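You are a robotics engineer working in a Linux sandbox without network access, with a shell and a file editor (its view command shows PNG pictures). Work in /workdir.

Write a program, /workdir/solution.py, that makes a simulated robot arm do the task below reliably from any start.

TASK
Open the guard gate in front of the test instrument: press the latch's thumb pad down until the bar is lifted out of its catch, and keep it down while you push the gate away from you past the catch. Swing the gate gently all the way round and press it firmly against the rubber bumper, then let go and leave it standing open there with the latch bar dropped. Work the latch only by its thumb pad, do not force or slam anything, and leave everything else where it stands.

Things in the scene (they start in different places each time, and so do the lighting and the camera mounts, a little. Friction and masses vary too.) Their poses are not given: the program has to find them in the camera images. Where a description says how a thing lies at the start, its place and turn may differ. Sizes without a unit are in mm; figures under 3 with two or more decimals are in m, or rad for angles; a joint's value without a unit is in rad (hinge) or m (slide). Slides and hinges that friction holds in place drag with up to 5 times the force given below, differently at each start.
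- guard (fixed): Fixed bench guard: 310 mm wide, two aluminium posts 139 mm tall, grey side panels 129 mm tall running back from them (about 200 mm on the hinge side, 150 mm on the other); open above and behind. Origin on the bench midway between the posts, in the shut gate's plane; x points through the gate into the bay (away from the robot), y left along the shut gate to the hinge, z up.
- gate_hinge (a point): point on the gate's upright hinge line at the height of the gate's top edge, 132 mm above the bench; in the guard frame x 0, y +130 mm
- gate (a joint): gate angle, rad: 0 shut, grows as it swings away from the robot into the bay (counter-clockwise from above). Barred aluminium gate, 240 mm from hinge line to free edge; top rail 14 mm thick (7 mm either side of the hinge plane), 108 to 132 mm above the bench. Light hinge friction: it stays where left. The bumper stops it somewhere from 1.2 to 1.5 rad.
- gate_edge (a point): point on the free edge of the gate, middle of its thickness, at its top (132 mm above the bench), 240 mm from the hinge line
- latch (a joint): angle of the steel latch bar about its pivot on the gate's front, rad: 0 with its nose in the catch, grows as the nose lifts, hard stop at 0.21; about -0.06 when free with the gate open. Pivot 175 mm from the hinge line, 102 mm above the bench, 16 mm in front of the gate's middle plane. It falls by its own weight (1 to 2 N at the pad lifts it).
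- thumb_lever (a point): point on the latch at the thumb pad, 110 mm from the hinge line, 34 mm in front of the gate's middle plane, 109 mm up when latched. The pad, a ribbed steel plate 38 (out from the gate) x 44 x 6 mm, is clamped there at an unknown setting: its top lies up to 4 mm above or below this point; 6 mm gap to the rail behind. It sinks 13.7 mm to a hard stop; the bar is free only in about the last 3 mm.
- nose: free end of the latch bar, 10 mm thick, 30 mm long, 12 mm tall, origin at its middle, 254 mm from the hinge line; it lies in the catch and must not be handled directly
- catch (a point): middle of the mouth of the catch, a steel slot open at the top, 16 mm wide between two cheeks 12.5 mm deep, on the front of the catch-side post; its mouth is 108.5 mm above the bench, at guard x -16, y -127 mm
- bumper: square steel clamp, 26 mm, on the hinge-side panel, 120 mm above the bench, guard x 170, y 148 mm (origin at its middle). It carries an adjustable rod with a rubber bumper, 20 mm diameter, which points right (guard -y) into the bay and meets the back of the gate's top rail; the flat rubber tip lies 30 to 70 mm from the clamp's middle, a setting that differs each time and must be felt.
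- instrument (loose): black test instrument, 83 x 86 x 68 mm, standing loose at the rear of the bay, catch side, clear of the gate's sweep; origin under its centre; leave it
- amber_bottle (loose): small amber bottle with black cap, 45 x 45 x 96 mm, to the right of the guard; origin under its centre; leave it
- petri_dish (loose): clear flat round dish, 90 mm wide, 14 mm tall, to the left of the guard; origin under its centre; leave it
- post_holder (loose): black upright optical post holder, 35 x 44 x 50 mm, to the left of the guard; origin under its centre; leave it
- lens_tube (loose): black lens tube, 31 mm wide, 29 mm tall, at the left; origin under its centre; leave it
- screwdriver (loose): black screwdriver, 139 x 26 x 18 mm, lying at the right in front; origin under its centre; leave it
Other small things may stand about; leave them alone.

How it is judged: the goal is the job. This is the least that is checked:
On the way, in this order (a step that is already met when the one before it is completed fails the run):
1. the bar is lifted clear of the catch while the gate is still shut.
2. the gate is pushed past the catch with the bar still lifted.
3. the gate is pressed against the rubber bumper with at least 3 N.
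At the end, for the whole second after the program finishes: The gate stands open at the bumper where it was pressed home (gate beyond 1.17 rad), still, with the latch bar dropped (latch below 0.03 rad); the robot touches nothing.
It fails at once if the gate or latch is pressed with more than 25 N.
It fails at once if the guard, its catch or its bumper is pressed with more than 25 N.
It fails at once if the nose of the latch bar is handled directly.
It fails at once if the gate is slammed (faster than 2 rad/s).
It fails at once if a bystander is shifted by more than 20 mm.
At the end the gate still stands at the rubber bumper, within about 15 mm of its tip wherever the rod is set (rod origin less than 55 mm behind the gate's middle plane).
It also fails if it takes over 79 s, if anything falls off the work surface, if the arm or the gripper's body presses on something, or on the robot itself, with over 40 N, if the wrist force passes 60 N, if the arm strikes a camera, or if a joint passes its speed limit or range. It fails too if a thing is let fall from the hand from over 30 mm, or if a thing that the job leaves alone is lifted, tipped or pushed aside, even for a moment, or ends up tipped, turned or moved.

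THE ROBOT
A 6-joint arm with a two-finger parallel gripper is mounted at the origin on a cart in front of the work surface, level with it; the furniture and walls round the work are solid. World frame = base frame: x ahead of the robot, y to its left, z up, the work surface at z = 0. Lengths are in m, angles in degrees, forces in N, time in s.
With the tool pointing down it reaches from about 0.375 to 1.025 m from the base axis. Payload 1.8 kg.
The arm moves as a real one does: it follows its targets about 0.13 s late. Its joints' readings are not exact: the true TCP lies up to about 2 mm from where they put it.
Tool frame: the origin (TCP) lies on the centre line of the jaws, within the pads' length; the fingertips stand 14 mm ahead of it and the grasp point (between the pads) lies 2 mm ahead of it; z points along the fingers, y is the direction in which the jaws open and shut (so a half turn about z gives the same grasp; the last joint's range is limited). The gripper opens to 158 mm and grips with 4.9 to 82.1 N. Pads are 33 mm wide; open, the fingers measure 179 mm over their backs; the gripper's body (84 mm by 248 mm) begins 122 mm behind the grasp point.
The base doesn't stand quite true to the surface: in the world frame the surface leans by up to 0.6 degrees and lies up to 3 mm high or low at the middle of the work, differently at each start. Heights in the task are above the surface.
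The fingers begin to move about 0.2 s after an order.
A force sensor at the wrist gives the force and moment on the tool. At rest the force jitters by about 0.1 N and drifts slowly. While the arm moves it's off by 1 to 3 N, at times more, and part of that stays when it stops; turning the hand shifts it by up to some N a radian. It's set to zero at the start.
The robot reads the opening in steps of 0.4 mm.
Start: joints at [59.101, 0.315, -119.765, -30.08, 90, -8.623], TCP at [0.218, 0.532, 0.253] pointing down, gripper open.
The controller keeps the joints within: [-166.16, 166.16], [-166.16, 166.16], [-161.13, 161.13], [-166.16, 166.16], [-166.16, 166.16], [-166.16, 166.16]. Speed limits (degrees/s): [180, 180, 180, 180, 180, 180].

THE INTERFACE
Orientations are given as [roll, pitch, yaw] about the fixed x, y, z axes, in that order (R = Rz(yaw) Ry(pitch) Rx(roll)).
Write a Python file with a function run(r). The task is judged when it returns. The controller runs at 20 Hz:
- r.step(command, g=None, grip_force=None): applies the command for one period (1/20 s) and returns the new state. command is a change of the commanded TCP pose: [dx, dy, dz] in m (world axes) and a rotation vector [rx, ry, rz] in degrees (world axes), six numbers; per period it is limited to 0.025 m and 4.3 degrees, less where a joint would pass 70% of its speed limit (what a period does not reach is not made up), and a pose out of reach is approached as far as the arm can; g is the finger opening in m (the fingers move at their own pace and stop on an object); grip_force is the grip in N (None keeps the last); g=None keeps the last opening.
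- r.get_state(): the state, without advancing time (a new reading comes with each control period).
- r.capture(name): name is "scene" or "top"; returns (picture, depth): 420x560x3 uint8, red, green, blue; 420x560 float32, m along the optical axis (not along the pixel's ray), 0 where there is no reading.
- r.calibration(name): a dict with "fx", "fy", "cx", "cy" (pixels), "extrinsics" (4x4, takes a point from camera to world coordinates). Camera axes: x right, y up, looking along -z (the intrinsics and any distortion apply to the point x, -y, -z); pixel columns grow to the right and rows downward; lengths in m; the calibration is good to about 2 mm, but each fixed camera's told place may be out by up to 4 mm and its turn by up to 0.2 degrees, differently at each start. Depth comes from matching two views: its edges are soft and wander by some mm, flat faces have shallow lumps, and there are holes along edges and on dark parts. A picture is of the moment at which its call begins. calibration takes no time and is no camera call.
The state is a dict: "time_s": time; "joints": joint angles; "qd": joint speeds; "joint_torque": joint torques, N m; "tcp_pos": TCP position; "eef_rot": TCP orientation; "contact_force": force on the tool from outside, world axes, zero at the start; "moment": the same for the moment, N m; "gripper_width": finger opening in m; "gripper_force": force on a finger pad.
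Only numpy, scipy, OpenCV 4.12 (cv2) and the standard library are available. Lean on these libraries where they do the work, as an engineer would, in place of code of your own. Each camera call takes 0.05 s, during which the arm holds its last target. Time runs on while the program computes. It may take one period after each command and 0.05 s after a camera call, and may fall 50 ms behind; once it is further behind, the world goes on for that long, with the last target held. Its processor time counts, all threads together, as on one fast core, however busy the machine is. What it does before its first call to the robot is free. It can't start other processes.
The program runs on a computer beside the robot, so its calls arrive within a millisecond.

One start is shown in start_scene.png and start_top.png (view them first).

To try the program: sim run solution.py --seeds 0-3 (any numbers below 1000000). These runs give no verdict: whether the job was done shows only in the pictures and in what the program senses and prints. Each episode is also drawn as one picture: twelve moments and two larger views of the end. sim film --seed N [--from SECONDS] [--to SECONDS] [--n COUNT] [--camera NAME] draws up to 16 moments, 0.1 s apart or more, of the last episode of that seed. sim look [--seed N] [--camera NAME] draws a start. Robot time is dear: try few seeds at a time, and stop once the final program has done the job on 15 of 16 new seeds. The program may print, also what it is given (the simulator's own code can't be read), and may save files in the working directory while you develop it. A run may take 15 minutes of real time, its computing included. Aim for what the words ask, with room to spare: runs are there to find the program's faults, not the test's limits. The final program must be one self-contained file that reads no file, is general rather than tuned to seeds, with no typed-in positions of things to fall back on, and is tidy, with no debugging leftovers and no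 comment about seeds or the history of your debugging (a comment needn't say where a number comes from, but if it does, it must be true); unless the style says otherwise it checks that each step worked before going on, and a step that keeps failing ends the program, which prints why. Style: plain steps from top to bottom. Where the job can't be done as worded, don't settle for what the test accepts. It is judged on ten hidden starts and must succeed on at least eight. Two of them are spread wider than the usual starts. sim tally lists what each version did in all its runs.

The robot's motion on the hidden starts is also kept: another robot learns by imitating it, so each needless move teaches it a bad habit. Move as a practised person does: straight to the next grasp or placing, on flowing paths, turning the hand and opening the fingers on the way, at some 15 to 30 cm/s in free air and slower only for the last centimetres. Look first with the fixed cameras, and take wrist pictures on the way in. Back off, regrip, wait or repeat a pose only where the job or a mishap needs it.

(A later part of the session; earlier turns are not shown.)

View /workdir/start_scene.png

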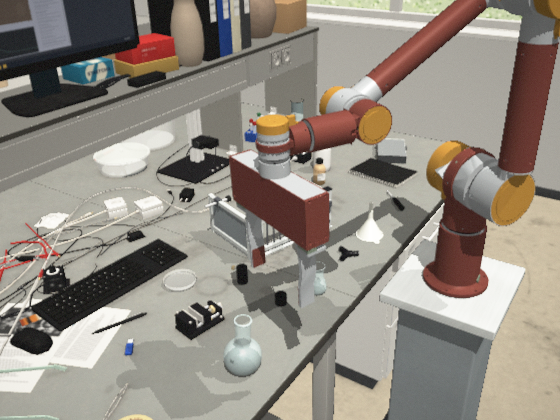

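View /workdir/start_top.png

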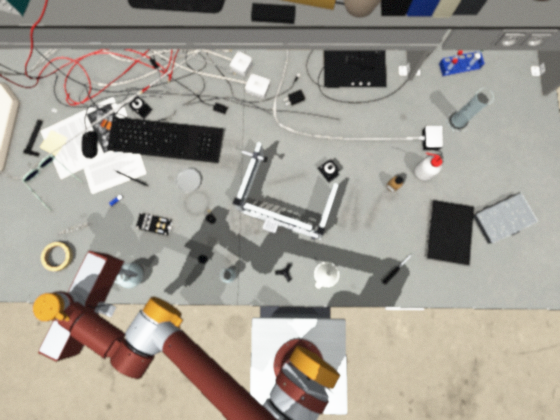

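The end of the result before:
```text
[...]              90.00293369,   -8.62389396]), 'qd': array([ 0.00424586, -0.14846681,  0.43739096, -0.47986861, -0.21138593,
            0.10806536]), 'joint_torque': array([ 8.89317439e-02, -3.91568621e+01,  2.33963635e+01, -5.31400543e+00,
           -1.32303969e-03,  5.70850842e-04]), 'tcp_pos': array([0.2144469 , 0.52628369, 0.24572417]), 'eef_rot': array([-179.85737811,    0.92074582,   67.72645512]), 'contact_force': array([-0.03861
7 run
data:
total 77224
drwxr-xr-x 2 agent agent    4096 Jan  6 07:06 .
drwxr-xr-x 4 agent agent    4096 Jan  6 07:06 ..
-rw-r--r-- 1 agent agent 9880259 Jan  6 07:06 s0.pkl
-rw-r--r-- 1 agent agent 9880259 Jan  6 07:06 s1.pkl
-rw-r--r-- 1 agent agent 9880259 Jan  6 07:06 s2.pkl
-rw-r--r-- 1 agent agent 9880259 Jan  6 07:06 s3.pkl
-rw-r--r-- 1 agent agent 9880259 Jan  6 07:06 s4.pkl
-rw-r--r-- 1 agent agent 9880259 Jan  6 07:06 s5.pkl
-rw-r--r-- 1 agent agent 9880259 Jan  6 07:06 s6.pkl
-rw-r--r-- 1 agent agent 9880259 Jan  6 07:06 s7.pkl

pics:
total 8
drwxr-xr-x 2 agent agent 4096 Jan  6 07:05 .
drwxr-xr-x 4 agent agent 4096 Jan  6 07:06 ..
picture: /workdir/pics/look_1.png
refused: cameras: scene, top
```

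```bash
cd /workdir; cat > view.py <<'E'
import pickle,numpy as np,cv2
def cloud(dep,c):
    v,u=np.mgrid[:420,:560]
    P=np.stack([(u-c['cx'])/c['fx']*dep,-(v-c['cy'])/c['fy']*dep,-dep],-1)
    T=c['extrinsics'];return P@T[:3,:3].T+T[:3,3]
if __name__=="__main__":
  rows=[];rows2=[]
  for k in range(8):
    d=pickle.load(open(f'data/s{k}.pkl','rb'))
    im,dep=d['top'][0];P=cloud(dep,d['top_cal'])
    z=cv2.applyColorMap(np.clip((P[...,2]+.01)/.17*255,0,255).astype(np.uint8),cv2.COLORMAP_JET);z[dep==0]=0
    s=np.s_[120:280,200:380]
    rows.append(np.hstack([cv2.resize(a[s],None,fx=2.5,fy=2.5,interpolation=cv2.INTER_CUBIC) for a in (im[...,::-1],z)]))
    rows2.append(d['scene'][0][0][...,::-1])
    print(d['top_cal'].keys(),d['top_cal']['extrinsics'][:3,3],d['scene_cal']['extrinsics'][:3,3])
  cv2.imwrite('a.png',np.vstack([np.hstack(rows[i:i+2]) for i in range(0,8,2)]))
  cv2.imwrite('b.png',np.vstack([np.hstack(rows2[i:i+3]) for i in (0,3)]))
E
python3 view.py
```

View /workdir/a.png

View /workdir/b.png

View /workdir/pics/look_1.png

```text
dict_keys(['fx', 'fy', 'cx', 'cy', 'extrinsics']) [0.30756444 0.05822757 1.39636288] [-0.296089    1.3006065   0.90775593]
dict_keys(['fx', 'fy', 'cx', 'cy', 'extrinsics']) [0.29557396 0.04337477 1.40790152] [-0.30038878  1.3123357   0.90560553]
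dict_keys(['fx', 'fy', 'cx', 'cy', 'extrinsics']) [0.29159809 0.03815576 1.41623916] [-0.30187499  1.29740191  0.91513444]
dict_keys(['fx', 'fy', 'cx', 'cy', 'extrinsics']) [0.32109489 0.05531589 1.39241467] [-0.27344149  1.32393556  0.90848438]
dict_keys(['fx', 'fy', 'cx', 'cy', 'extrinsics']) [0.31951753 0.0555031  1.39244875] [-0.2792241   1.32800119  0.9279632 ]
dict_keys(['fx', 'fy', 'cx', 'cy', 'extrinsics']) [0.28540802 0.04142046 1.41674205] [-0.29013065  1.32425772  0.91033271]
dict_keys(['fx', 'fy', 'cx', 'cy', 'extrinsics']) [0.3039237  0.03190666 1.42114963] [-0.27236426  1.33021142  0.93403826]
dict_keys(['fx', 'fy', 'cx', 'cy', 'extrinsics']) [0.30489541 0.05327246 1.38727187] [-0.31385851  1.30334613  0.90378805]
```

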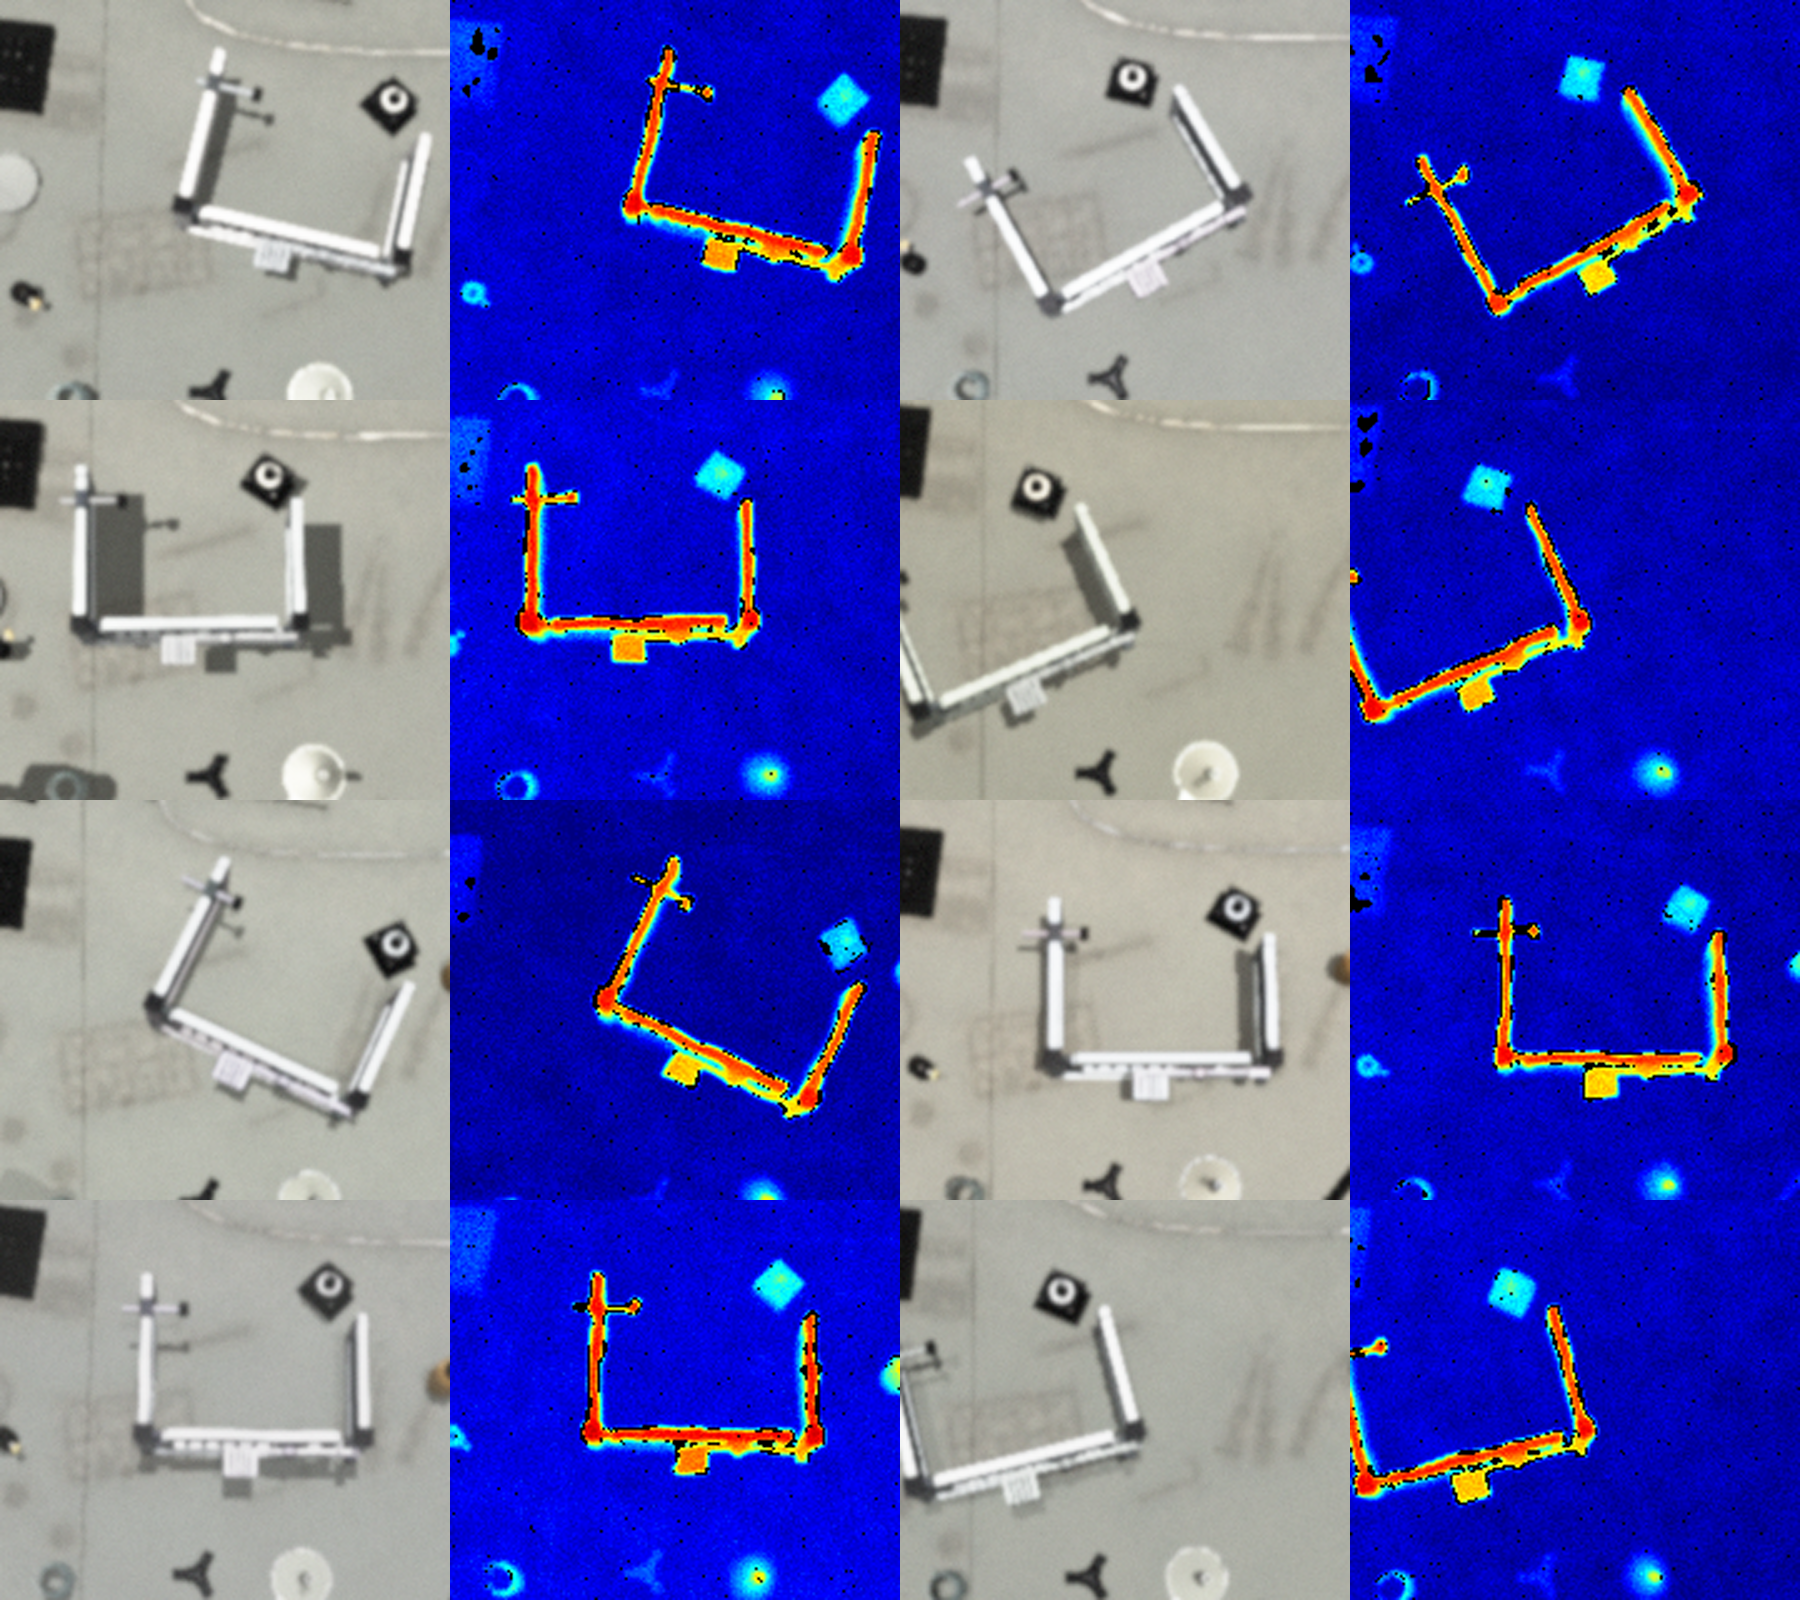

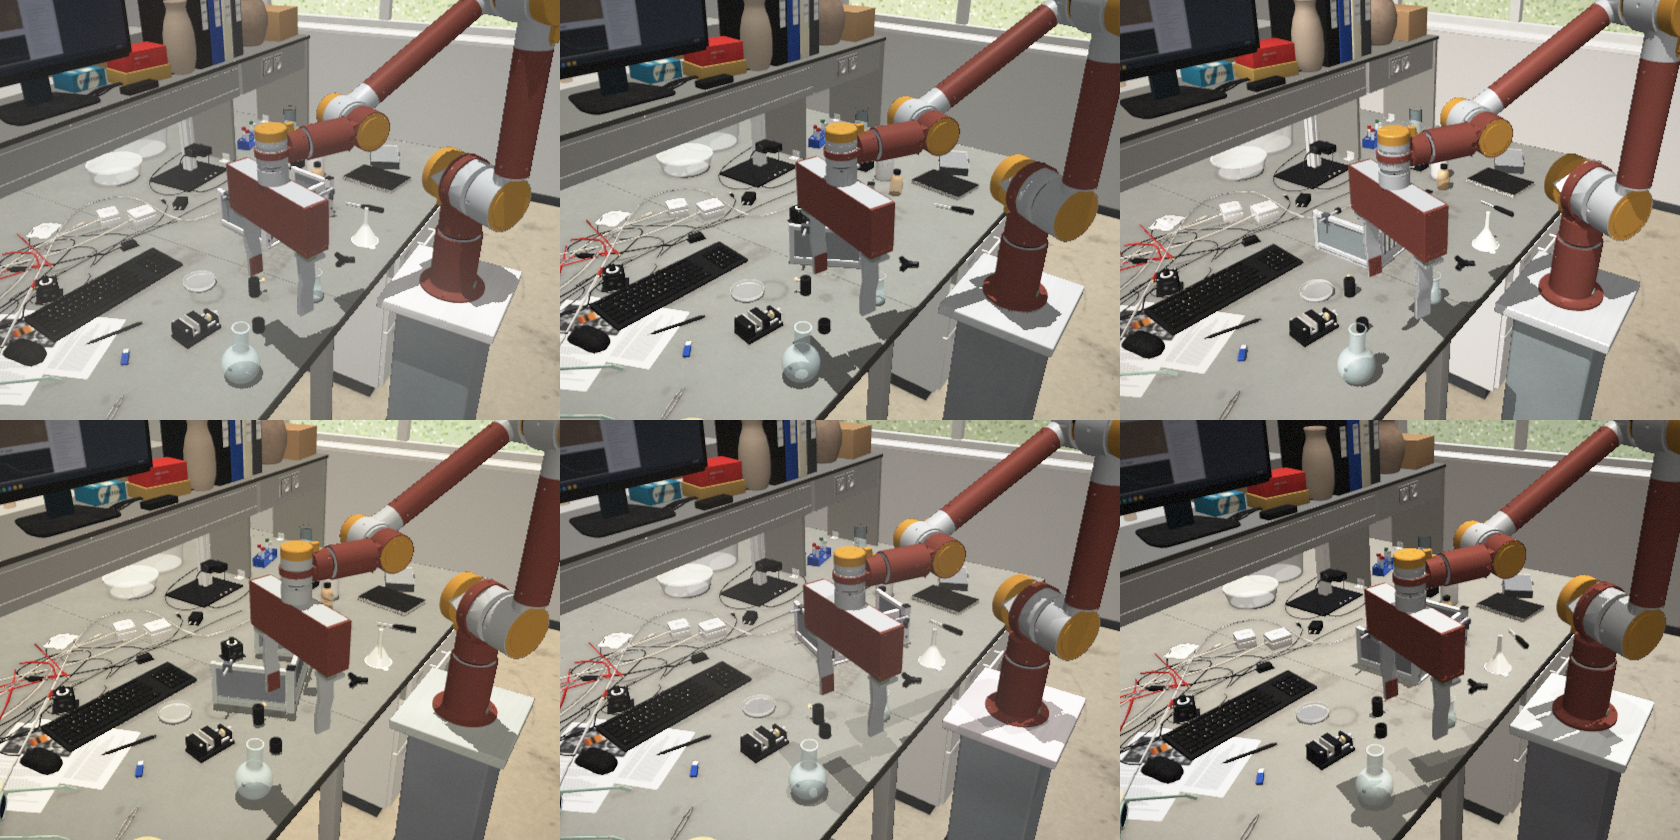

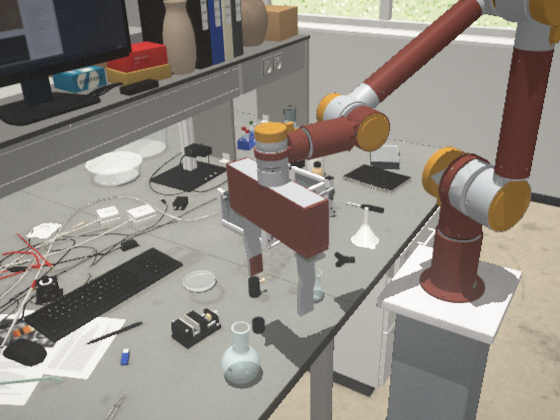

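```bash
cd /workdir; cat > fit0.py <<'E'
import pickle,numpy as np,cv2
from view import cloud
from scipy.optimize import least_squares
from scipy import ndimage as ni
segs=np.array([[0,-.11,0,.13],[0,.145,.2,.145],[0,-.145,.15,-.145]])
def sd(q):
    a=segs[:,:2];b=segs[:,2:]-a
    t=np.clip(((q[:,None]-a)*b).sum(-1)/(b*b).sum(-1),0,1)
    return np.linalg.norm(q[:,None]-a-t[...,None]*b,axis=-1).min(1)
def loc(p,x):
    c,s=np.cos(x[2]),np.sin(x[2]);return (p-x[:2])@np.array([[c,-s],[s,c]])
A=[];
for k in range(8):
    d=pickle.load(open(f'data/s{k}.pkl','rb'))
    deps=np.array([x[1] for x in d['top']]);
    im,dep=d['top'][0];P=cloud(dep,d['top_cal'])
    ok=(deps>0).all(0);print('temporal std',np.median(deps.std(0)[ok]))
    m=(dep>0)&(P[...,2]>.118)&(P[...,2]<.15)&(P[...,0]>.42)&(P[...,0]<.85)&(abs(P[...,1])<.33)
    p=P[m][:,:2]
    best=min((least_squares(lambda x:sd(loc(p,x)),[*(p.mean(0)-.05*np.array([np.cos(a),np.sin(a)])),a],loss='cauchy',f_scale=.006) for a in(-.4,0,.4)),key=lambda r:r.cost)
    x=best.x;print(k,x[:2].round(4),np.degrees(x[2]).round(1),len(p))
    Q=P[dep>0];Q=np.c_[loc(Q[:,:2],x),Q[:,2],im[dep>0]]
    Q=Q[(Q[:,0]>-.12)&(Q[:,0]<.3)&(abs(Q[:,1])<.25)]
    f=Q[abs(Q[:,2])<.015];co=np.linalg.lstsq(np.c_[f[:,:2],np.ones(len(f))],f[:,2],rcond=None)[0];print('   plane',co.round(4))
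    Q[:,2]-=Q[:,:2]@co[:2]+co[2]
    pad=Q[(abs(Q[:,0]+.034)<.01)&(abs(Q[:,1]-.02)<.012)];rail=Q[(abs(Q[:,0])<.004)&(abs(Q[:,1])<.1)]
    print('   pad',np.median(pad[:,2]).round(4),pad[:,2].std().round(4),len(pad),'rail',np.median(rail[:,2]).round(4))
    A.append(Q)
A=np.vstack(A);A=A[A[:,2]>.06];A=A[np.argsort(A[:,2])]
S=3000;img=np.zeros((1000,1400,3),np.uint8)
col=cv2.applyColorMap(np.clip((A[:,2]-.08)/.065*255,0,255).astype(np.uint8)[:,None],cv2.COLORMAP_JET)[:,0]
for g in np.arange(-.3,.3,.01):
    c=(120,)*3 if round(g*100)%5==0 else (45,)*3
    cv2.line(img,(int(700-g*S),0),(int(700-g*S),1000),c);cv2.line(img,(0,int(750-g*S)),(1400,int(750-g*S)),c)
for q,c in zip(A,col):cv2.circle(img,(int(700-q[1]*S),int(750-q[0]*S)),2,c.tolist(),-1)
cv2.imwrite('a.png',img)
# gripper
d=pickle.load(open(f'data/s0.pkl','rb'))
cv2.imwrite('b.png',cv2.resize(d['scene'][0][0][150:330,200:350,::-1],None,fx=6,fy=6,interpolation=cv2.INTER_CUBIC))
E
python3 fit0.py
```

View /workdir/a.png

View /workdir/b.png

```text
temporal std 0.0022290717
0 [ 0.5106 -0.0465] -14.0 647
   plane [0.0002 0.0047 0.0009]
   pad 0.1118 0.0393 56 rail 0.1212
temporal std 0.002304998
1 [0.4679 0.0012] 27.7 423
   plane [ 0.0058 -0.0035 -0.003 ]
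   pad 0.104 0.0227 50 rail 0.1261
temporal std 0.0023126584
2 [0.5035 0.07  ] -1.6 646
   plane [0.0038 0.0109 0.0033]
   pad 0.1067 0.0431 75 rail 0.1196
temporal std 0.002248765
3 [0.44   0.1455] 21.3 421
   plane [-0.0072  0.0055  0.0008]
   pad 0.1072 0.0028 45 rail 0.1259
temporal std 0.0022131861
4 [ 0.4905 -0.0214] -27.7 514
   plane [-0.007  -0.0043 -0.0033]
   pad 0.1085 0.0357 55 rail 0.1222
temporal std 0.0023110104
5 [ 0.4635 -0.028 ] -1.5 511
   plane [-0.0026  0.0066 -0.0008]
   pad 0.1044 0.0098 50 rail 0.1232
temporal std 0.0023179902
6 [ 0.4838 -0.0209] -0.5 714
   plane [-0.0064 -0.0004  0.0065]
   pad 0.1084 0.0372 64 rail 0.1224
temporal std 0.0022479277
7 [0.4559 0.1302] 12.8 632
   plane [0.0107 0.009  0.0002]
   pad 0.1056 0.0028 47 rail 0.1257
```

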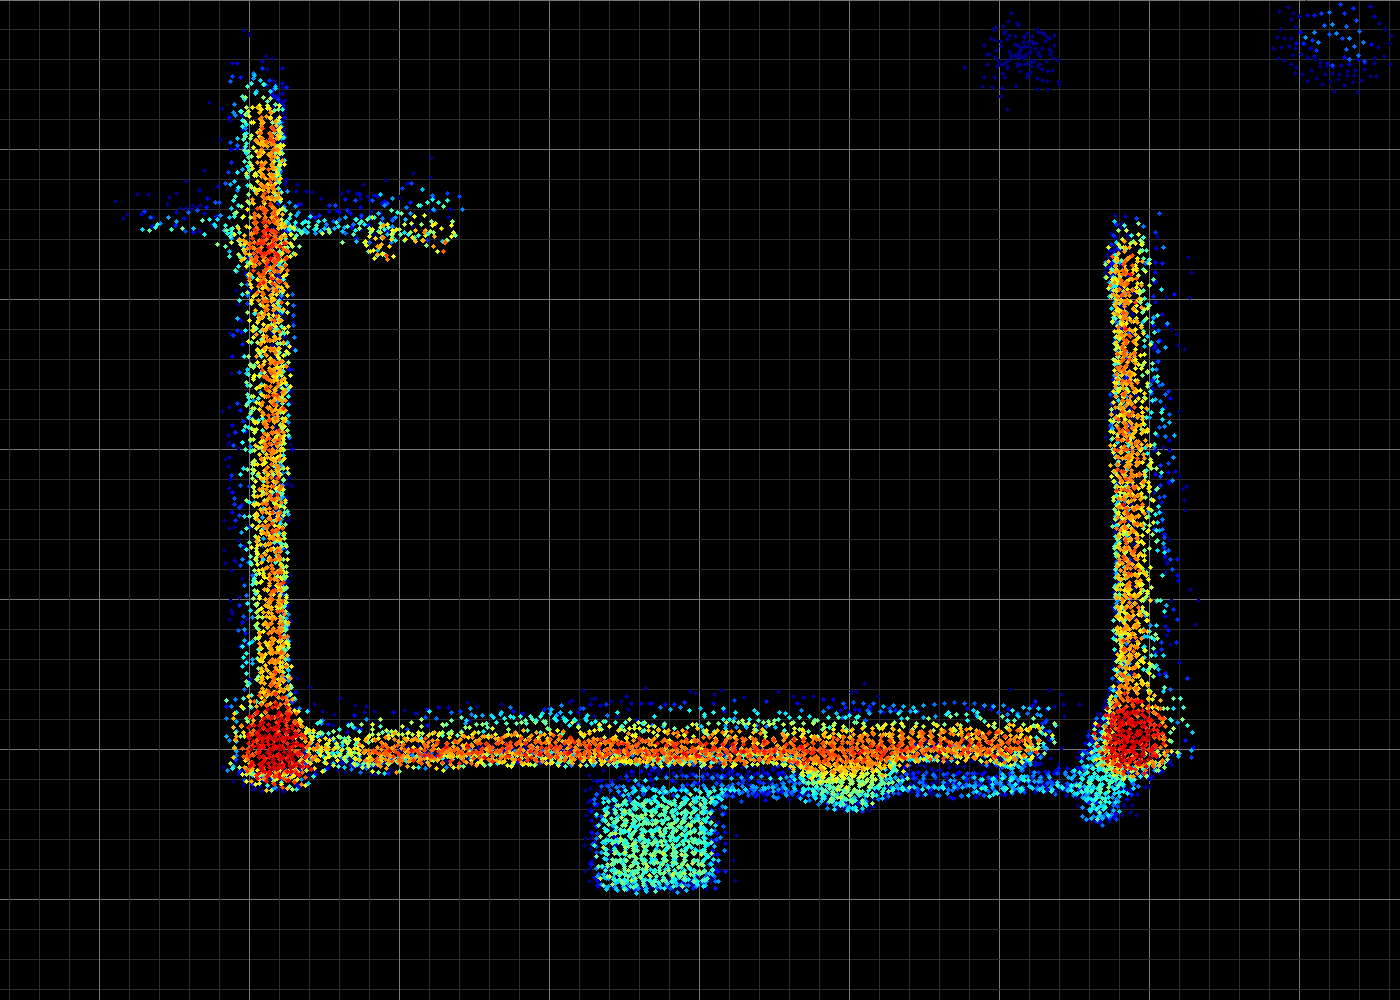

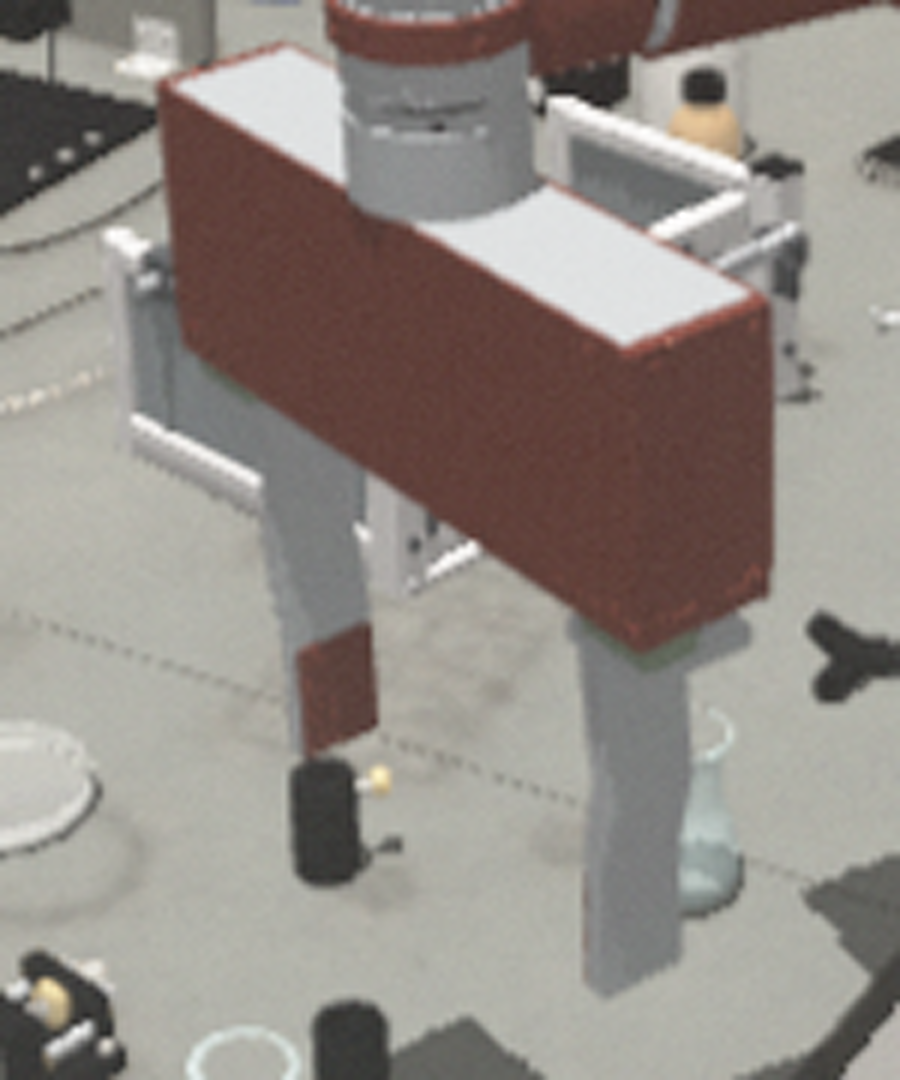

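```bash
cd /workdir; cat > perc.py <<'E'
import cv2
import numpy as np
from scipy.optimize import least_squares
from scipy.spatial.transform import Rotation

WALLS = np.array([[0, -0.105, 0, 0.148], [0, 0.148, 0.205, 0.148], [0, -0.138, 0.160, -0.138]])
PAD = np.array([-0.032, 0.020])

def rot2(a):
    return np.array([[np.cos(a), -np.sin(a)], [np.sin(a), np.cos(a)]])

def bench_cloud(dep, cal):
    v, u = np.nonzero(dep)
    d = dep[v, u]
    rays = np.c_[(u - cal["cx"]) / cal["fx"], (cal["cy"] - v) / cal["fy"], -np.ones(len(d))]
    pose = np.asarray(cal["extrinsics"])
    pts = (rays * d[:, None]) @ pose[:3, :3].T + pose[:3, 3]
    pts = pts[(pts[:, 0] > 0.28) & (pts[:, 0] < 0.98) & (np.abs(pts[:, 1]) < 0.6)]
    flat = pts[np.abs(pts[:, 2]) < 0.025][::7]
    for band in (0.025, 0.008, 0.005):
        plane = np.linalg.lstsq(np.c_[flat[:, :2], np.ones(len(flat))], flat[:, 2], rcond=None)[0] if band==0.025 else plane
        flat = flat[np.abs(flat[:, 2] - flat[:, :2] @ plane[:2] - plane[2]) < band]
        plane = np.linalg.lstsq(np.c_[flat[:, :2], np.ones(len(flat))], flat[:, 2], rcond=None)[0]
    pts[:, 2] -= pts[:, :2] @ plane[:2] + plane[2]
    return pts, plane

def wall_distance(xy):
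    a, b = WALLS[:, :2], WALLS[:, 2:] - WALLS[:, :2]
    t = np.clip(((xy[:, None] - a) * b).sum(-1) / (b * b).sum(-1), 0, 1)
    return np.linalg.norm(xy[:, None] - a - t[..., None] * b, axis=-1).min(1)

def find_guard(pts):
    cell, half = 0.005, 50
    tops = pts[(pts[:, 2] > 0.113) & (pts[:, 2] < 0.150), :2]
    corner = np.array([0.0, -0.9])
    seen = np.zeros((260, 360), np.float32)
    seen[tuple(((tops - corner) / cell).round().astype(int).T)] = 1
    seen = cv2.dilate(seen, np.ones((3, 3)))
    outline = np.vstack([np.linspace(w[:2], w[2:], 40) for w in WALLS])
    best = (0, None)
    for yaw in np.radians(np.arange(-72, 73, 4)):
        cells = (outline @ rot2(yaw).T / cell).round().astype(int)
        lo = cells.min(0)
        shape = np.zeros(np.ptp(cells, axis=0) + 1, np.float32)
        np.add.at(shape, tuple((cells - lo).T), 1 / len(cells))
        _, score, _, (j, i) = cv2.minMaxLoc(cv2.matchTemplate(seen, shape, cv2.TM_CCORR))
        if score > best[0]:
            best = score, np.r_[corner + (np.array([i, j]) - lo) * cell, yaw]
    score, pose = best
    tops = tops[wall_distance((tops - pose[:2]) @ rot2(pose[2])) < 0.02]
    pose = least_squares(lambda p: wall_distance((tops - p[:2]) @ rot2(p[2])), pose, loss="soft_l1", f_scale=0.005, x_scale=[1,1,5]).x
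    return pose, score
E
cat > t1.py <<'E'
import pickle,time,numpy as np,cv2
from perc import *
cv2.setNumThreads(1)
tiles=[]
for k in range(8):
    d=pickle.load(open(f'data/s{k}.pkl','rb'))
    for f in range(3):
        t=time.process_time()
        pts,pl=bench_cloud(d['top'][f][1],d['top_cal']);pose,sc=find_guard(pts)
        q=np.c_[(pts[:,:2]-pose[:2])@rot2(pose[2]),pts[:,2]]
        pad=q[(abs(q[:,0]+.036)<.02)&(abs(q[:,1]-.02)<.035)&(abs(q[:,2]-.109)<.012)]
        core=pad[(abs(pad[:,0]+.034)<.01)&(abs(pad[:,1]-.02)<.013)]
        rod=q[(abs(q[:,0]-.17)<.016)&(q[:,1]<.135)&(q[:,1]>.06)&(q[:,2]>.085)&(q[:,2]<.14)]
        print(k,(pose[:2]*1e3).round(1),np.degrees(pose[2]).round(2),round(sc,2),'pad',len(pad),(pad[:,:2].mean(0)*1e3).round(1),(np.median(core[:,2])*1e3).round(1),'rod',len(rod),(148-np.sort(rod[:,1])[:4]*1e3).round(0),round(time.process_time()-t,3))
E
python3 t1.py
cat perc.py > exp.py; cat >> exp.py <<'E'
import pickle
def run(r):
    L=[];s=r.get_state();print(s)
    pts,pl=bench_cloud(r.capture("top")[1],r.calibration("top"));pose,sc=find_guard(pts)
    cur=np.r_[s['tcp_pos'],s['eef_rot'][2]]
    def go(p):
        nonlocal cur,s
        d=p-cur;s=r.step([*d[:3],0,0,d[3]],g=0.0,grip_force=20);cur=p.copy()
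        L.append(np.r_[s['time_s'],cur,s['tcp_pos'],s['eef_rot'],s['contact_force'],s['gripper_width'],s['moment']])
    xy=pose[:2]+rot2(pose[2])@[-.036,.02];z0=xy@pl[:2]+pl[2];print(pose,z0)
    a=cur.copy();b=np.r_[xy,z0+.175,np.degrees(pose[2])]
    for t in np.linspace(0,1,60):go(a+(b-a)*(10*t**3-15*t**4+6*t**5))
    for i in range(30):go(b)
    pics={n:(r.capture(n),r.calibration(n)) for n in('scene','top')}
    f0=s['contact_force'].copy()
    for i in range(200):
        go(cur-[0,0,.001 if cur[2]>z0+.125 else .0004,0])
        if s['contact_force'][2]-f0[2]>6:break
    for i in range(30):go(cur)
    pics2={n:(r.capture(n),r.calibration(n)) for n in('scene','top')}
    for i in range(50):go(cur+[0,0,.0005,0])
    pickle.dump((np.array(L),pics,pics2,pose,pl),open('exp.pkl','wb'))
E
sim run exp.py --seeds 0; python3 -c "
import pickle,numpy as np
np.set_printoptions(linewidth=200,suppress=True,precision=2)
L=pickle.load(open('exp.pkl','rb'))[0]
for l in L[::2]:print(np.r_[l[0],l[3]*1e3,(l[5:8]-l[1:4])*1e3,(l[8]%360)-180,l[9],l[10]-l[4],l[11:14],l[14]*1e3])"
```

```text
0 [509.2 -51.1] -13.89 1.0 pad 117 [-32.5  20.4] 112.2 rod 24 [64. 63. 62. 61.] 0.315
0 [509.  -51.7] -13.7 1.0 pad 102 [-31.4  20.6] 112.3 rod 19 [64. 64. 61. 61.] 0.241
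0 [509.7 -51.5] -13.8 1.0 pad 108 [-31.4  19.5] 112.4 rod 12 [63. 62. 61. 60.] 0.225
1 [469.6  -3.6] 27.95 1.0 pad 99 [-31.   16.1] 106.6 rod 29 [47. 46. 44. 44.] 0.222
1 [470.3  -4.4] 27.94 1.0 pad 94 [-31.4  17.7] 106.5 rod 17 [46. 44. 43. 43.] 0.226
1 [469.8  -4.2] 28.06 1.0 pad 93 [-31.7  17.3] 106.7 rod 21 [44. 42. 42. 41.] 0.223
2 [503.1  65.3] -1.47 1.0 pad 96 [-30.4  20. ] 108.7 rod 34 [55. 55. 54. 54.] 0.223
2 [502.7  64.7] -1.39 1.0 pad 90 [-30.1  19.6] 109.7 rod 33 [56. 56. 55. 54.] 0.217
2 [502.9  65. ] -1.47 1.0 pad 94 [-30.4  20. ] 109.8 rod 26 [57. 56. 56. 54.] 0.212
3 [441.1 139.2] 22.15 1.0 pad 96 [-30.8  21.4] 106.9 rod 25 [42. 42. 42. 41.] 0.211
3 [441.9 139.7] 21.95 1.0 pad 100 [-31.7  19.4] 107.6 rod 22 [41. 40. 40. 40.] 0.221
3 [441.2 140.1] 21.83 1.0 pad 103 [-31.6  18.7] 108.6 rod 19 [41. 41. 40. 39.] 0.222
4 [487.8 -25.5] -27.86 1.0 pad 101 [-31.2  19.4] 109.2 rod 21 [39. 39. 38. 38.] 0.225
4 [488.  -25.4] -27.76 1.0 pad 105 [-31.   19.7] 110.8 rod 19 [40. 39. 39. 38.] 0.238
4 [487.4 -25.1] -27.99 1.0 pad 99 [-30.6  18.5] 111.1 rod 15 [37. 37. 36. 36.] 0.223
5 [463.1 -33.1] -1.32 1.0 pad 101 [-30.4  20.4] 104.4 rod 12 [41. 41. 41. 38.] 0.21
5 [463.2 -32.6] -1.72 1.0 pad 99 [-30.3  19.3] 105.1 rod 17 [40. 40. 39. 37.] 0.22
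5 [462.9 -32. ] -1.62 1.0 pad 105 [-30.5  18.4] 105.0 rod 13 [44. 44. 41. 41.] 0.209
6 [483.9 -26.1] -0.26 1.0 pad 92 [-31.   16.8] 110.6 rod 22 [55. 54. 52. 52.] 0.223
6 [484.2 -26.2] -0.11 1.0 pad 99 [-31.5  17.7] 110.9 rod 18 [55. 55. 52. 52.] 0.237
6 [484.4 -26.2] -0.3 1.0 pad 94 [-32.4  16.9] 112.7 rod 13 [54. 54. 52. 52.] 0.226
7 [456.6 124.9] 13.21 1.0 pad 103 [-30.6  20.1] 105.5 rod 31 [61. 61. 60. 59.] 0.227
7 [456.3 124.5] 13.38 1.0 pad 103 [-29.7  21.4] 104.4 rod 29 [61. 61. 61. 60.] 0.224
7 [456.9 125.9] 12.72 1.0 pad 105 [-29.9  19.4] 106.2 rod 32 [60. 60. 60. 59.] 0.224
seed 0: ran (15.08 s, 0.08 s of it while the program computed)
  peaks (forces smoothed over 0.04 s; joint_speed as a share of its limit): {'wrist_N': 9.11, 'joint_speed': 0.29}
  printed:
    {'time_s': 0.0, 'joints': array([  59.10166628,    0.31933431, -120.30140547,  -29.71824948,
             90.00614967,   -8.62679158]), 'qd': array([-0.16120696,  0.34717862, -0.63778469,  0.21388203, -0.47130785,
           -0.00142138]), 'joint_torque': array([-1.73362573e-02, -3.89358824e+01,  2.34696994e+01, -5.32644230e+00,
           -9.00540047e-03,  3.64224678e-03]), 'tcp_pos': array([0.21452843, 0.5264561 , 0.24595308]), 'eef_rot': array([-179.85853755,    0.89135657,   67.72950983]), 'contact_force': array([0., 0., 0.]), 'moment': array([-8.93242416e-05, -1.25682062e-03,  7.60263861e-04]), 'gripper_force': 0.0, 'gripper_width': 0.157976}
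    [ 0.50969441 -0.05145499 -0.24045299] 0.0013117935850997509
seed 0 drawn, picture: /workdir/pics/film_9_0.png
1 run
[  0.18 245.95   0.09  -0.05  -0.     0.13   0.89  -0.01   0.13   0.06   0.2  157.98]
[  0.28 245.93  -0.27  -0.03  -0.32   0.15   0.94   0.03  -0.12  -0.58  -0.61 157.98]
[  0.38 245.76  -0.75   1.43   0.16   0.14   0.9    0.22  -0.21  -0.11  -0.18 151.31]
[  0.48 245.33  -2.41   4.82   1.43   0.13   0.82   0.72  -0.13  -0.1   -0.61 125.44]
[  0.58 244.55  -2.78  10.92   5.23   0.08   0.4    1.2   -1.3    0.69  -0.81  96.04]
[  0.68 243.37  -3.07  16.59   8.26   0.03   0.04   1.7   -1.23   1.06   0.62  65.86]
[  0.78 241.74  -4.82  20.08   8.07   0.03   0.11   2.25  -1.22   0.32  -0.24  36.06]
[  0.88 239.65  -6.42  24.39   8.76   0.03   0.07   2.85  -0.99   0.01  -0.74   7.84]
[  0.98 237.1   -8.    28.77   9.62   0.02   0.01   3.45  -1.06  -0.1   -1.15   0.78]
[  1.08 234.12  -9.89  32.9   10.24   0.02   0.01   4.07  -0.42   1.68   0.28   0.39]
[  1.18 230.75 -11.67  36.86  10.96   0.02  -0.02   4.65   0.22  -0.08  -0.1    0.39]
[  1.28 227.03 -13.33  40.35  11.56   0.02  -0.04   5.18  -1.35   0.56   0.1    0.39]
[  1.38 223.03 -14.67  43.35  12.12   0.01  -0.06   5.62   0.69   1.91   0.1    0.39]
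[  1.48 218.81 -15.74  45.71  12.6    0.01  -0.09   5.97   0.66   0.77   0.52   0.39]
[  1.58 214.45 -16.46  47.36  12.94   0.01  -0.12   6.2   -0.22   1.     0.28   0.39]
[  1.68 210.03 -16.82  48.27  13.19   0.    -0.15   6.33  -0.1   -0.32  -0.68   0.39]
[  1.78 205.63 -16.82  48.37  13.28  -0.    -0.17   6.33  -1.67   0.57  -1.     0.39]
[  1.88 201.33 -16.43  47.67  13.29  -0.01  -0.19   6.16   1.05  -0.68  -0.75   0.39]
[  1.98 197.21 -15.78  45.94  13.75  -0.03  -0.27   5.87   0.25  -1.5   -0.84   0.39]
[  2.08 193.34 -13.73  44.03  15.65  -0.03  -0.58   5.59   0.6   -0.78   0.14   0.39]
[  2.18 189.78 -12.97  40.95  14.91  -0.02  -0.54   5.18  -0.3   -0.36  -0.43   0.39]
[  2.28 186.6  -14.51  37.28  11.39  -0.01  -0.16   4.65   1.06   0.25  -0.54   0.39]
[  2.38 183.84 -13.15  33.35  10.45  -0.02  -0.1    4.05  -0.02  -1.91  -1.08   0.39]
[  2.48 181.52 -10.77  29.04  10.32  -0.02  -0.14   3.41   0.27  -1.39  -0.53   0.39]
[  2.58 179.66  -8.84  24.61   9.61  -0.02  -0.11   2.75   0.24  -1.29  -0.15   0.39]
[  2.68 178.25  -6.73  20.16   9.04  -0.02  -0.1    2.09   0.37  -1.09  -1.02   0.39]
[  2.78 177.28  -3.78  15.91   8.53  -0.01  -0.09   1.48   1.72  -1.14  -1.46   0.39]
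[  2.88 176.68  -0.95  12.12   7.93  -0.01  -0.07   0.94   0.9   -1.78  -0.19   0.39]
[  2.98 176.4    0.95   9.1    7.12  -0.01  -0.01   0.5    0.72  -1.49  -0.21   0.39]
[  3.08 176.32   2.23   7.05   6.61  -0.01   0.02   0.2    0.99  -0.54  -0.19   0.39]
[  3.18 176.31   2.96   6.12   6.49  -0.     0.01   0.05   0.56  -0.96  -0.54   0.39]
[  3.28 176.31   3.18   5.96   6.51   0.     0.01   0.03   0.51  -0.77  -0.33   0.39]
[  3.38 176.31   3.28   5.93   6.54   0.     0.     0.02   0.46  -0.73  -0.41   0.39]
[  3.48 176.31   3.35   5.89   6.55   0.    -0.     0.02   0.46  -0.65  -0.33   0.39]
[  3.58 176.31   3.39   5.8    6.58   0.    -0.     0.01   0.41  -0.73  -0.3    0.39]
[  3.68 176.31   3.42   5.75   6.57   0.01  -0.     0.     0.39  -0.64  -0.3    0.39]
[  3.78 176.31   3.41   5.71   6.56   0.    -0.    -0.     0.41  -0.79  -0.34   0.39]
[  3.88 176.31   3.44   5.66   6.57   0.    -0.    -0.01   0.42  -0.71  -0.33   0.39]
[  3.98 176.31   3.42   5.66   6.54   0.     0.    -0.01   0.44  -0.7   -0.3    0.39]
[  4.08 176.31   3.43   5.61   6.58   0.    -0.    -0.01   0.37  -0.69  -0.34   0.39]
[  4.18 176.31   3.44   5.64   6.59   0.    -0.    -0.01   0.39  -0.69  -0.4    0.39]
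[  4.28 176.31   3.43   5.66   6.58   0.    -0.    -0.01   0.43  -0.66  -0.4    0.39]
[  4.38 176.31   3.41   5.63   6.54   0.     0.    -0.01   0.46  -0.71  -0.34   0.39]
[  4.48 176.31   3.4    5.65   6.52   0.     0.    -0.01   0.39  -0.63  -0.33   0.39]
[  4.58 176.31   3.43   5.64   6.56   0.    -0.    -0.01   0.45  -0.63  -0.34   0.39]
[  4.78 175.31   3.41   5.67   7.53   0.     0.    -0.     0.37  -0.64  -0.39   0.39]
[  4.88 173.31   4.17   5.56   9.49   0.01  -0.09  -0.     0.55  -0.72   0.01   0.39]
[  4.98 171.31   5.38   5.26  10.75   0.01  -0.2   -0.01   0.65  -0.56  -0.23   0.39]
[  5.08 169.31   6.49   4.89  11.73   0.01  -0.32  -0.01   0.93  -1.02   0.04   0.39]
[  5.18 167.31   5.29   5.22  10.59   0.    -0.18  -0.01   0.3   -1.49  -0.63   0.39]
[  5.28 165.31   4.26   5.49   9.62   0.01  -0.06  -0.01   0.72  -0.87  -0.5    0.39]
[  5.38 163.31   4.09   5.51   9.48   0.01  -0.06  -0.01   0.46  -0.51  -0.2    0.39]
[  5.48 161.31   3.78   5.56   9.23   0.    -0.03  -0.01   0.34  -1.02  -0.16   0.39]
[  5.58 159.31   3.64   5.59   9.11   0.    -0.02  -0.01   0.34  -0.72  -0.01   0.39]
[  5.68 157.31   3.6    5.58   9.07   0.    -0.01  -0.01   0.7   -0.5    0.16   0.39]
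[  5.78 155.31   3.55   5.63   9.03   0.    -0.01  -0.01   0.64  -1.1    0.01   0.39]
[  5.88 153.31   3.51   5.58   9.01   0.    -0.01  -0.01   0.62  -1.01   0.15   0.39]
[  5.98 151.31   3.51   5.62   9.01   0.    -0.01  -0.01   0.75  -0.64   0.05   0.39]
[  6.08 149.31   3.48   5.63   8.98   0.    -0.    -0.01   0.51  -0.36  -0.35   0.39]
[  6.18 147.31   3.48   5.59   8.98   0.    -0.    -0.01   0.44  -0.74   0.1    0.39]
[  6.28 145.31   3.48   5.62   8.97   0.    -0.    -0.01   0.09  -0.78  -0.17   0.39]
[  6.38 143.31   3.48   5.62   8.99   0.    -0.01  -0.01   0.54  -0.8   -0.19   0.39]
[  6.48 141.31   3.5    5.62   8.99   0.    -0.    -0.01   0.2   -0.84  -0.17   0.39]
[  6.58 139.31   3.48   5.62   8.97   0.    -0.    -0.01   0.23  -0.91  -0.23   0.39]
[  6.68 137.31   3.46   5.63   8.95   0.    -0.    -0.01   0.97  -0.72   0.01   0.39]
[  6.78 135.31   3.49   5.64   8.99   0.    -0.    -0.01   0.33  -0.83  -0.3    0.39]
[  6.88 133.31   3.45   5.62   8.93   0.     0.    -0.01   0.67  -0.63   0.22   0.39]
[  6.98 131.31   3.47   5.63   8.96   0.     0.    -0.01   0.52  -0.66   0.02   0.39]
[  7.08 129.31   3.51   5.63   8.99   0.    -0.    -0.01   0.56  -0.66  -0.09   0.39]
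[  7.18 127.31   3.49   5.64   8.98   0.    -0.    -0.01   0.33  -0.46   0.09   0.39]
[  7.28 125.91   3.49   5.64   8.37   0.    -0.    -0.01   0.64  -0.72  -0.3    0.39]
[  7.38 125.11   3.26   5.65   7.45   0.     0.04  -0.01   0.41  -0.77  -0.34   0.39]
[  7.48 124.31   3.45   5.64   7.51   0.     0.    -0.     0.62  -0.71  -0.24   0.39]
[  7.58 123.51   3.59   5.6    7.66   0.    -0.02  -0.01   0.83  -0.67  -0.26   0.39]
[  7.68 122.71   3.51   5.63   7.6    0.    -0.01  -0.01   0.37  -0.67  -0.17   0.39]
[  7.78 121.91   3.5    5.61   7.58   0.    -0.01  -0.01   0.7   -0.48  -0.35   0.39]
[  7.88 121.11   3.53   5.65   7.63   0.01  -0.01  -0.     0.11  -0.47   0.84   0.39]
[  7.98 120.31   3.55   5.76   7.64   0.02  -0.02  -0.    -0.13  -0.44   0.7    0.39]
[  8.08 119.51   3.56   5.84   7.62   0.04  -0.01  -0.     0.25   0.01   0.82   0.39]
[  8.18 118.71   3.57   5.93   7.59   0.05  -0.01   0.     0.19   0.13   0.83   0.39]
[  8.28 117.91   3.6    6.01   7.59   0.07  -0.01   0.     0.33   0.13   0.76   0.39]
[  8.38 117.11   3.59   6.07   7.58   0.08  -0.01   0.     0.18   0.13   1.04   0.39]
[  8.48 116.31   3.61   5.98   7.6    0.05  -0.01   0.01   0.42   0.25   1.02   0.39]
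[  8.58 115.51   3.61   5.9    7.63   0.04  -0.02   0.01   0.64   0.45   0.62   0.39]
[  8.68 114.71   3.65   5.92   7.65   0.05  -0.02   0.01   0.7    0.34   0.62   0.39]
[  8.78 113.91   3.59   5.75   7.62   0.01  -0.02   0.     1.14   0.33   0.72   0.39]
[  8.88 113.11   3.59   5.72   7.62   0.01  -0.02   0.     0.81   0.37   0.63   0.39]
[  8.98 112.31   3.58   5.77   7.6    0.01  -0.02   0.01   0.81   0.18   0.98   0.39]
[  9.08 111.51   3.57   5.76   7.6    0.01  -0.02   0.01   0.66   0.09   0.86   0.39]
[  9.18 110.71   3.57   5.75   7.59   0.01  -0.01   0.     1.03   0.19   0.77   0.39]
[  9.28 109.91   3.56   5.74   7.59   0.01  -0.01   0.     1.16   0.2    0.77   0.39]
[  9.38 109.11   3.53   5.73   7.58   0.    -0.01   0.01   1.3    0.38   0.75   0.39]
[  9.48 108.31   3.55   5.69   7.6   -0.    -0.02   0.01   1.23   0.23   0.77   0.39]
[  9.58 107.51   3.86   5.58   7.99  -0.02  -0.08   0.01  -0.36   0.58   4.58   0.39]
[  9.68 106.71   4.64   5.17   8.68  -0.05  -0.2    0.01  -0.58   0.15   6.94   0.39]
[  9.78 106.71   5.31   4.83   8.56  -0.08  -0.3    0.02  -0.86   0.19   8.62   0.39]
[  9.88 106.71   5.47   4.75   8.51  -0.09  -0.33   0.02  -1.04   0.1    9.09   0.39]
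[  9.98 106.71   5.5    4.75   8.5   -0.09  -0.33   0.02  -1.     0.15   9.     0.39]
[ 10.08 106.71   5.55   4.72   8.55  -0.09  -0.34   0.02  -0.94   0.16   8.99   0.39]
[ 10.18 106.71   5.53   4.7    8.52  -0.1   -0.34   0.02  -0.95   0.09   8.95   0.39]
[ 10.28 106.71   5.54   4.72   8.55  -0.1   -0.34   0.02  -0.89   0.17   9.     0.39]
[ 10.38 106.71   5.55   4.72   8.56  -0.09  -0.34   0.02  -1.02   0.1    9.     0.39]
[ 10.48 106.71   5.51   4.73   8.51  -0.09  -0.34   0.02  -0.92   0.11   9.01   0.39]
[ 10.58 106.71   5.53   4.72   8.54  -0.09  -0.34   0.02  -0.95   0.09   8.97   0.39]
[ 10.68 106.71   5.51   4.72   8.51  -0.09  -0.34   0.02  -0.92   0.14   9.01   0.39]
[ 10.78 106.71   5.52   4.72   8.54  -0.1   -0.34   0.02  -1.02   0.04   9.02   0.39]
[ 10.88 106.71   5.54   4.71   8.55  -0.09  -0.34   0.02  -0.97   0.12   9.08   0.39]
[ 10.98 106.71   5.52   4.7    8.53  -0.1   -0.34   0.02  -0.91   0.12   9.01   0.39]
[ 11.08 106.71   5.51   4.71   8.52  -0.1   -0.34   0.02  -0.94   0.05   8.95   0.39]
[ 11.18 106.71   5.55   4.71   8.56  -0.1   -0.34   0.02  -0.94   0.11   8.98   0.39]
[ 11.38 107.71   5.56   4.71   7.56  -0.1   -0.34   0.02  -1.03   0.07   9.     0.39]
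[ 11.48 108.71   5.53   4.72   6.54  -0.09  -0.34   0.02  -0.97   0.14   8.97   0.39]
[ 11.58 109.71   5.51   4.72   5.52  -0.09  -0.34   0.02  -0.94   0.07   8.97   0.39]
[ 11.68 110.71   5.34   4.78   4.8   -0.09  -0.32   0.01   1.97  -0.72   4.79   0.39]
[ 11.78 111.71   4.22   5.27   3.86  -0.01  -0.14  -0.02   2.69  -0.07   3.52   0.39]
[ 11.88 112.71   2.43   5.46   3.12  -0.04   0.1   -0.02   2.25  -0.36   1.06   0.39]
[ 11.98 113.71   0.63   5.34   2.42  -0.12   0.31  -0.04   1.24  -0.78   0.17   0.39]
[ 12.08 114.71   0.41   5.42   2.69  -0.12   0.33  -0.04   0.23  -0.38   0.19   0.39]
[ 12.18 115.71   1.2    5.22   3.53  -0.12   0.23  -0.04   0.1   -0.48   0.31   0.39]
[ 12.28 116.71   2.26   4.95   4.5   -0.13   0.1   -0.04  -0.12  -0.32   0.26   0.39]
[ 12.38 117.71   2.66   4.84   4.87  -0.13   0.06  -0.04  -0.25  -0.42   0.27   0.39]
[ 12.48 118.71   2.98   4.89   5.13  -0.1    0.02  -0.05  -0.09  -0.62   0.41   0.39]
[ 12.58 119.71   3.22   4.95   5.28  -0.08   0.    -0.05   0.17  -0.83   0.21   0.39]
[ 12.68 120.71   3.36   5.03   5.37  -0.06  -0.01  -0.04   0.16  -1.23   0.15   0.39]
[ 12.78 121.71   3.37   5.1    5.37  -0.04  -0.01  -0.05   0.16  -1.01   0.31   0.39]
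[ 12.88 122.71   3.44   5.13   5.4   -0.03  -0.01  -0.05   0.29  -1.1    0.31   0.39]
[ 12.98 123.71   3.43   5.32   5.39   0.    -0.    -0.04   0.59  -1.52   0.08   0.39]
[ 13.08 124.71   3.16   5.55   5.12   0.04   0.04  -0.05   0.75  -0.84  -0.24   0.39]
[ 13.18 125.71   3.34   5.65   5.25   0.05   0.02  -0.04   0.5   -0.45  -0.16   0.39]
[ 13.28 126.71   3.36   5.62   5.26   0.05   0.01  -0.04   0.44  -0.81  -0.57   0.39]
[ 13.38 127.71   3.37   5.58   5.29   0.05   0.01  -0.04   0.49  -0.82  -0.45   0.39]
[ 13.48 128.71   3.39   5.62   5.29   0.05   0.01  -0.04   0.19  -0.54  -0.33   0.39]
[ 13.58 129.71   3.42   5.58   5.34   0.05   0.01  -0.04   0.45  -0.66  -0.32   0.39]
[ 13.68 130.71   3.44   5.56   5.36   0.05   0.    -0.05   0.66  -0.71  -0.3    0.39]
[ 13.78 131.71   3.42   5.55   5.34   0.04   0.    -0.05   0.53  -0.79  -0.18   0.39]
```

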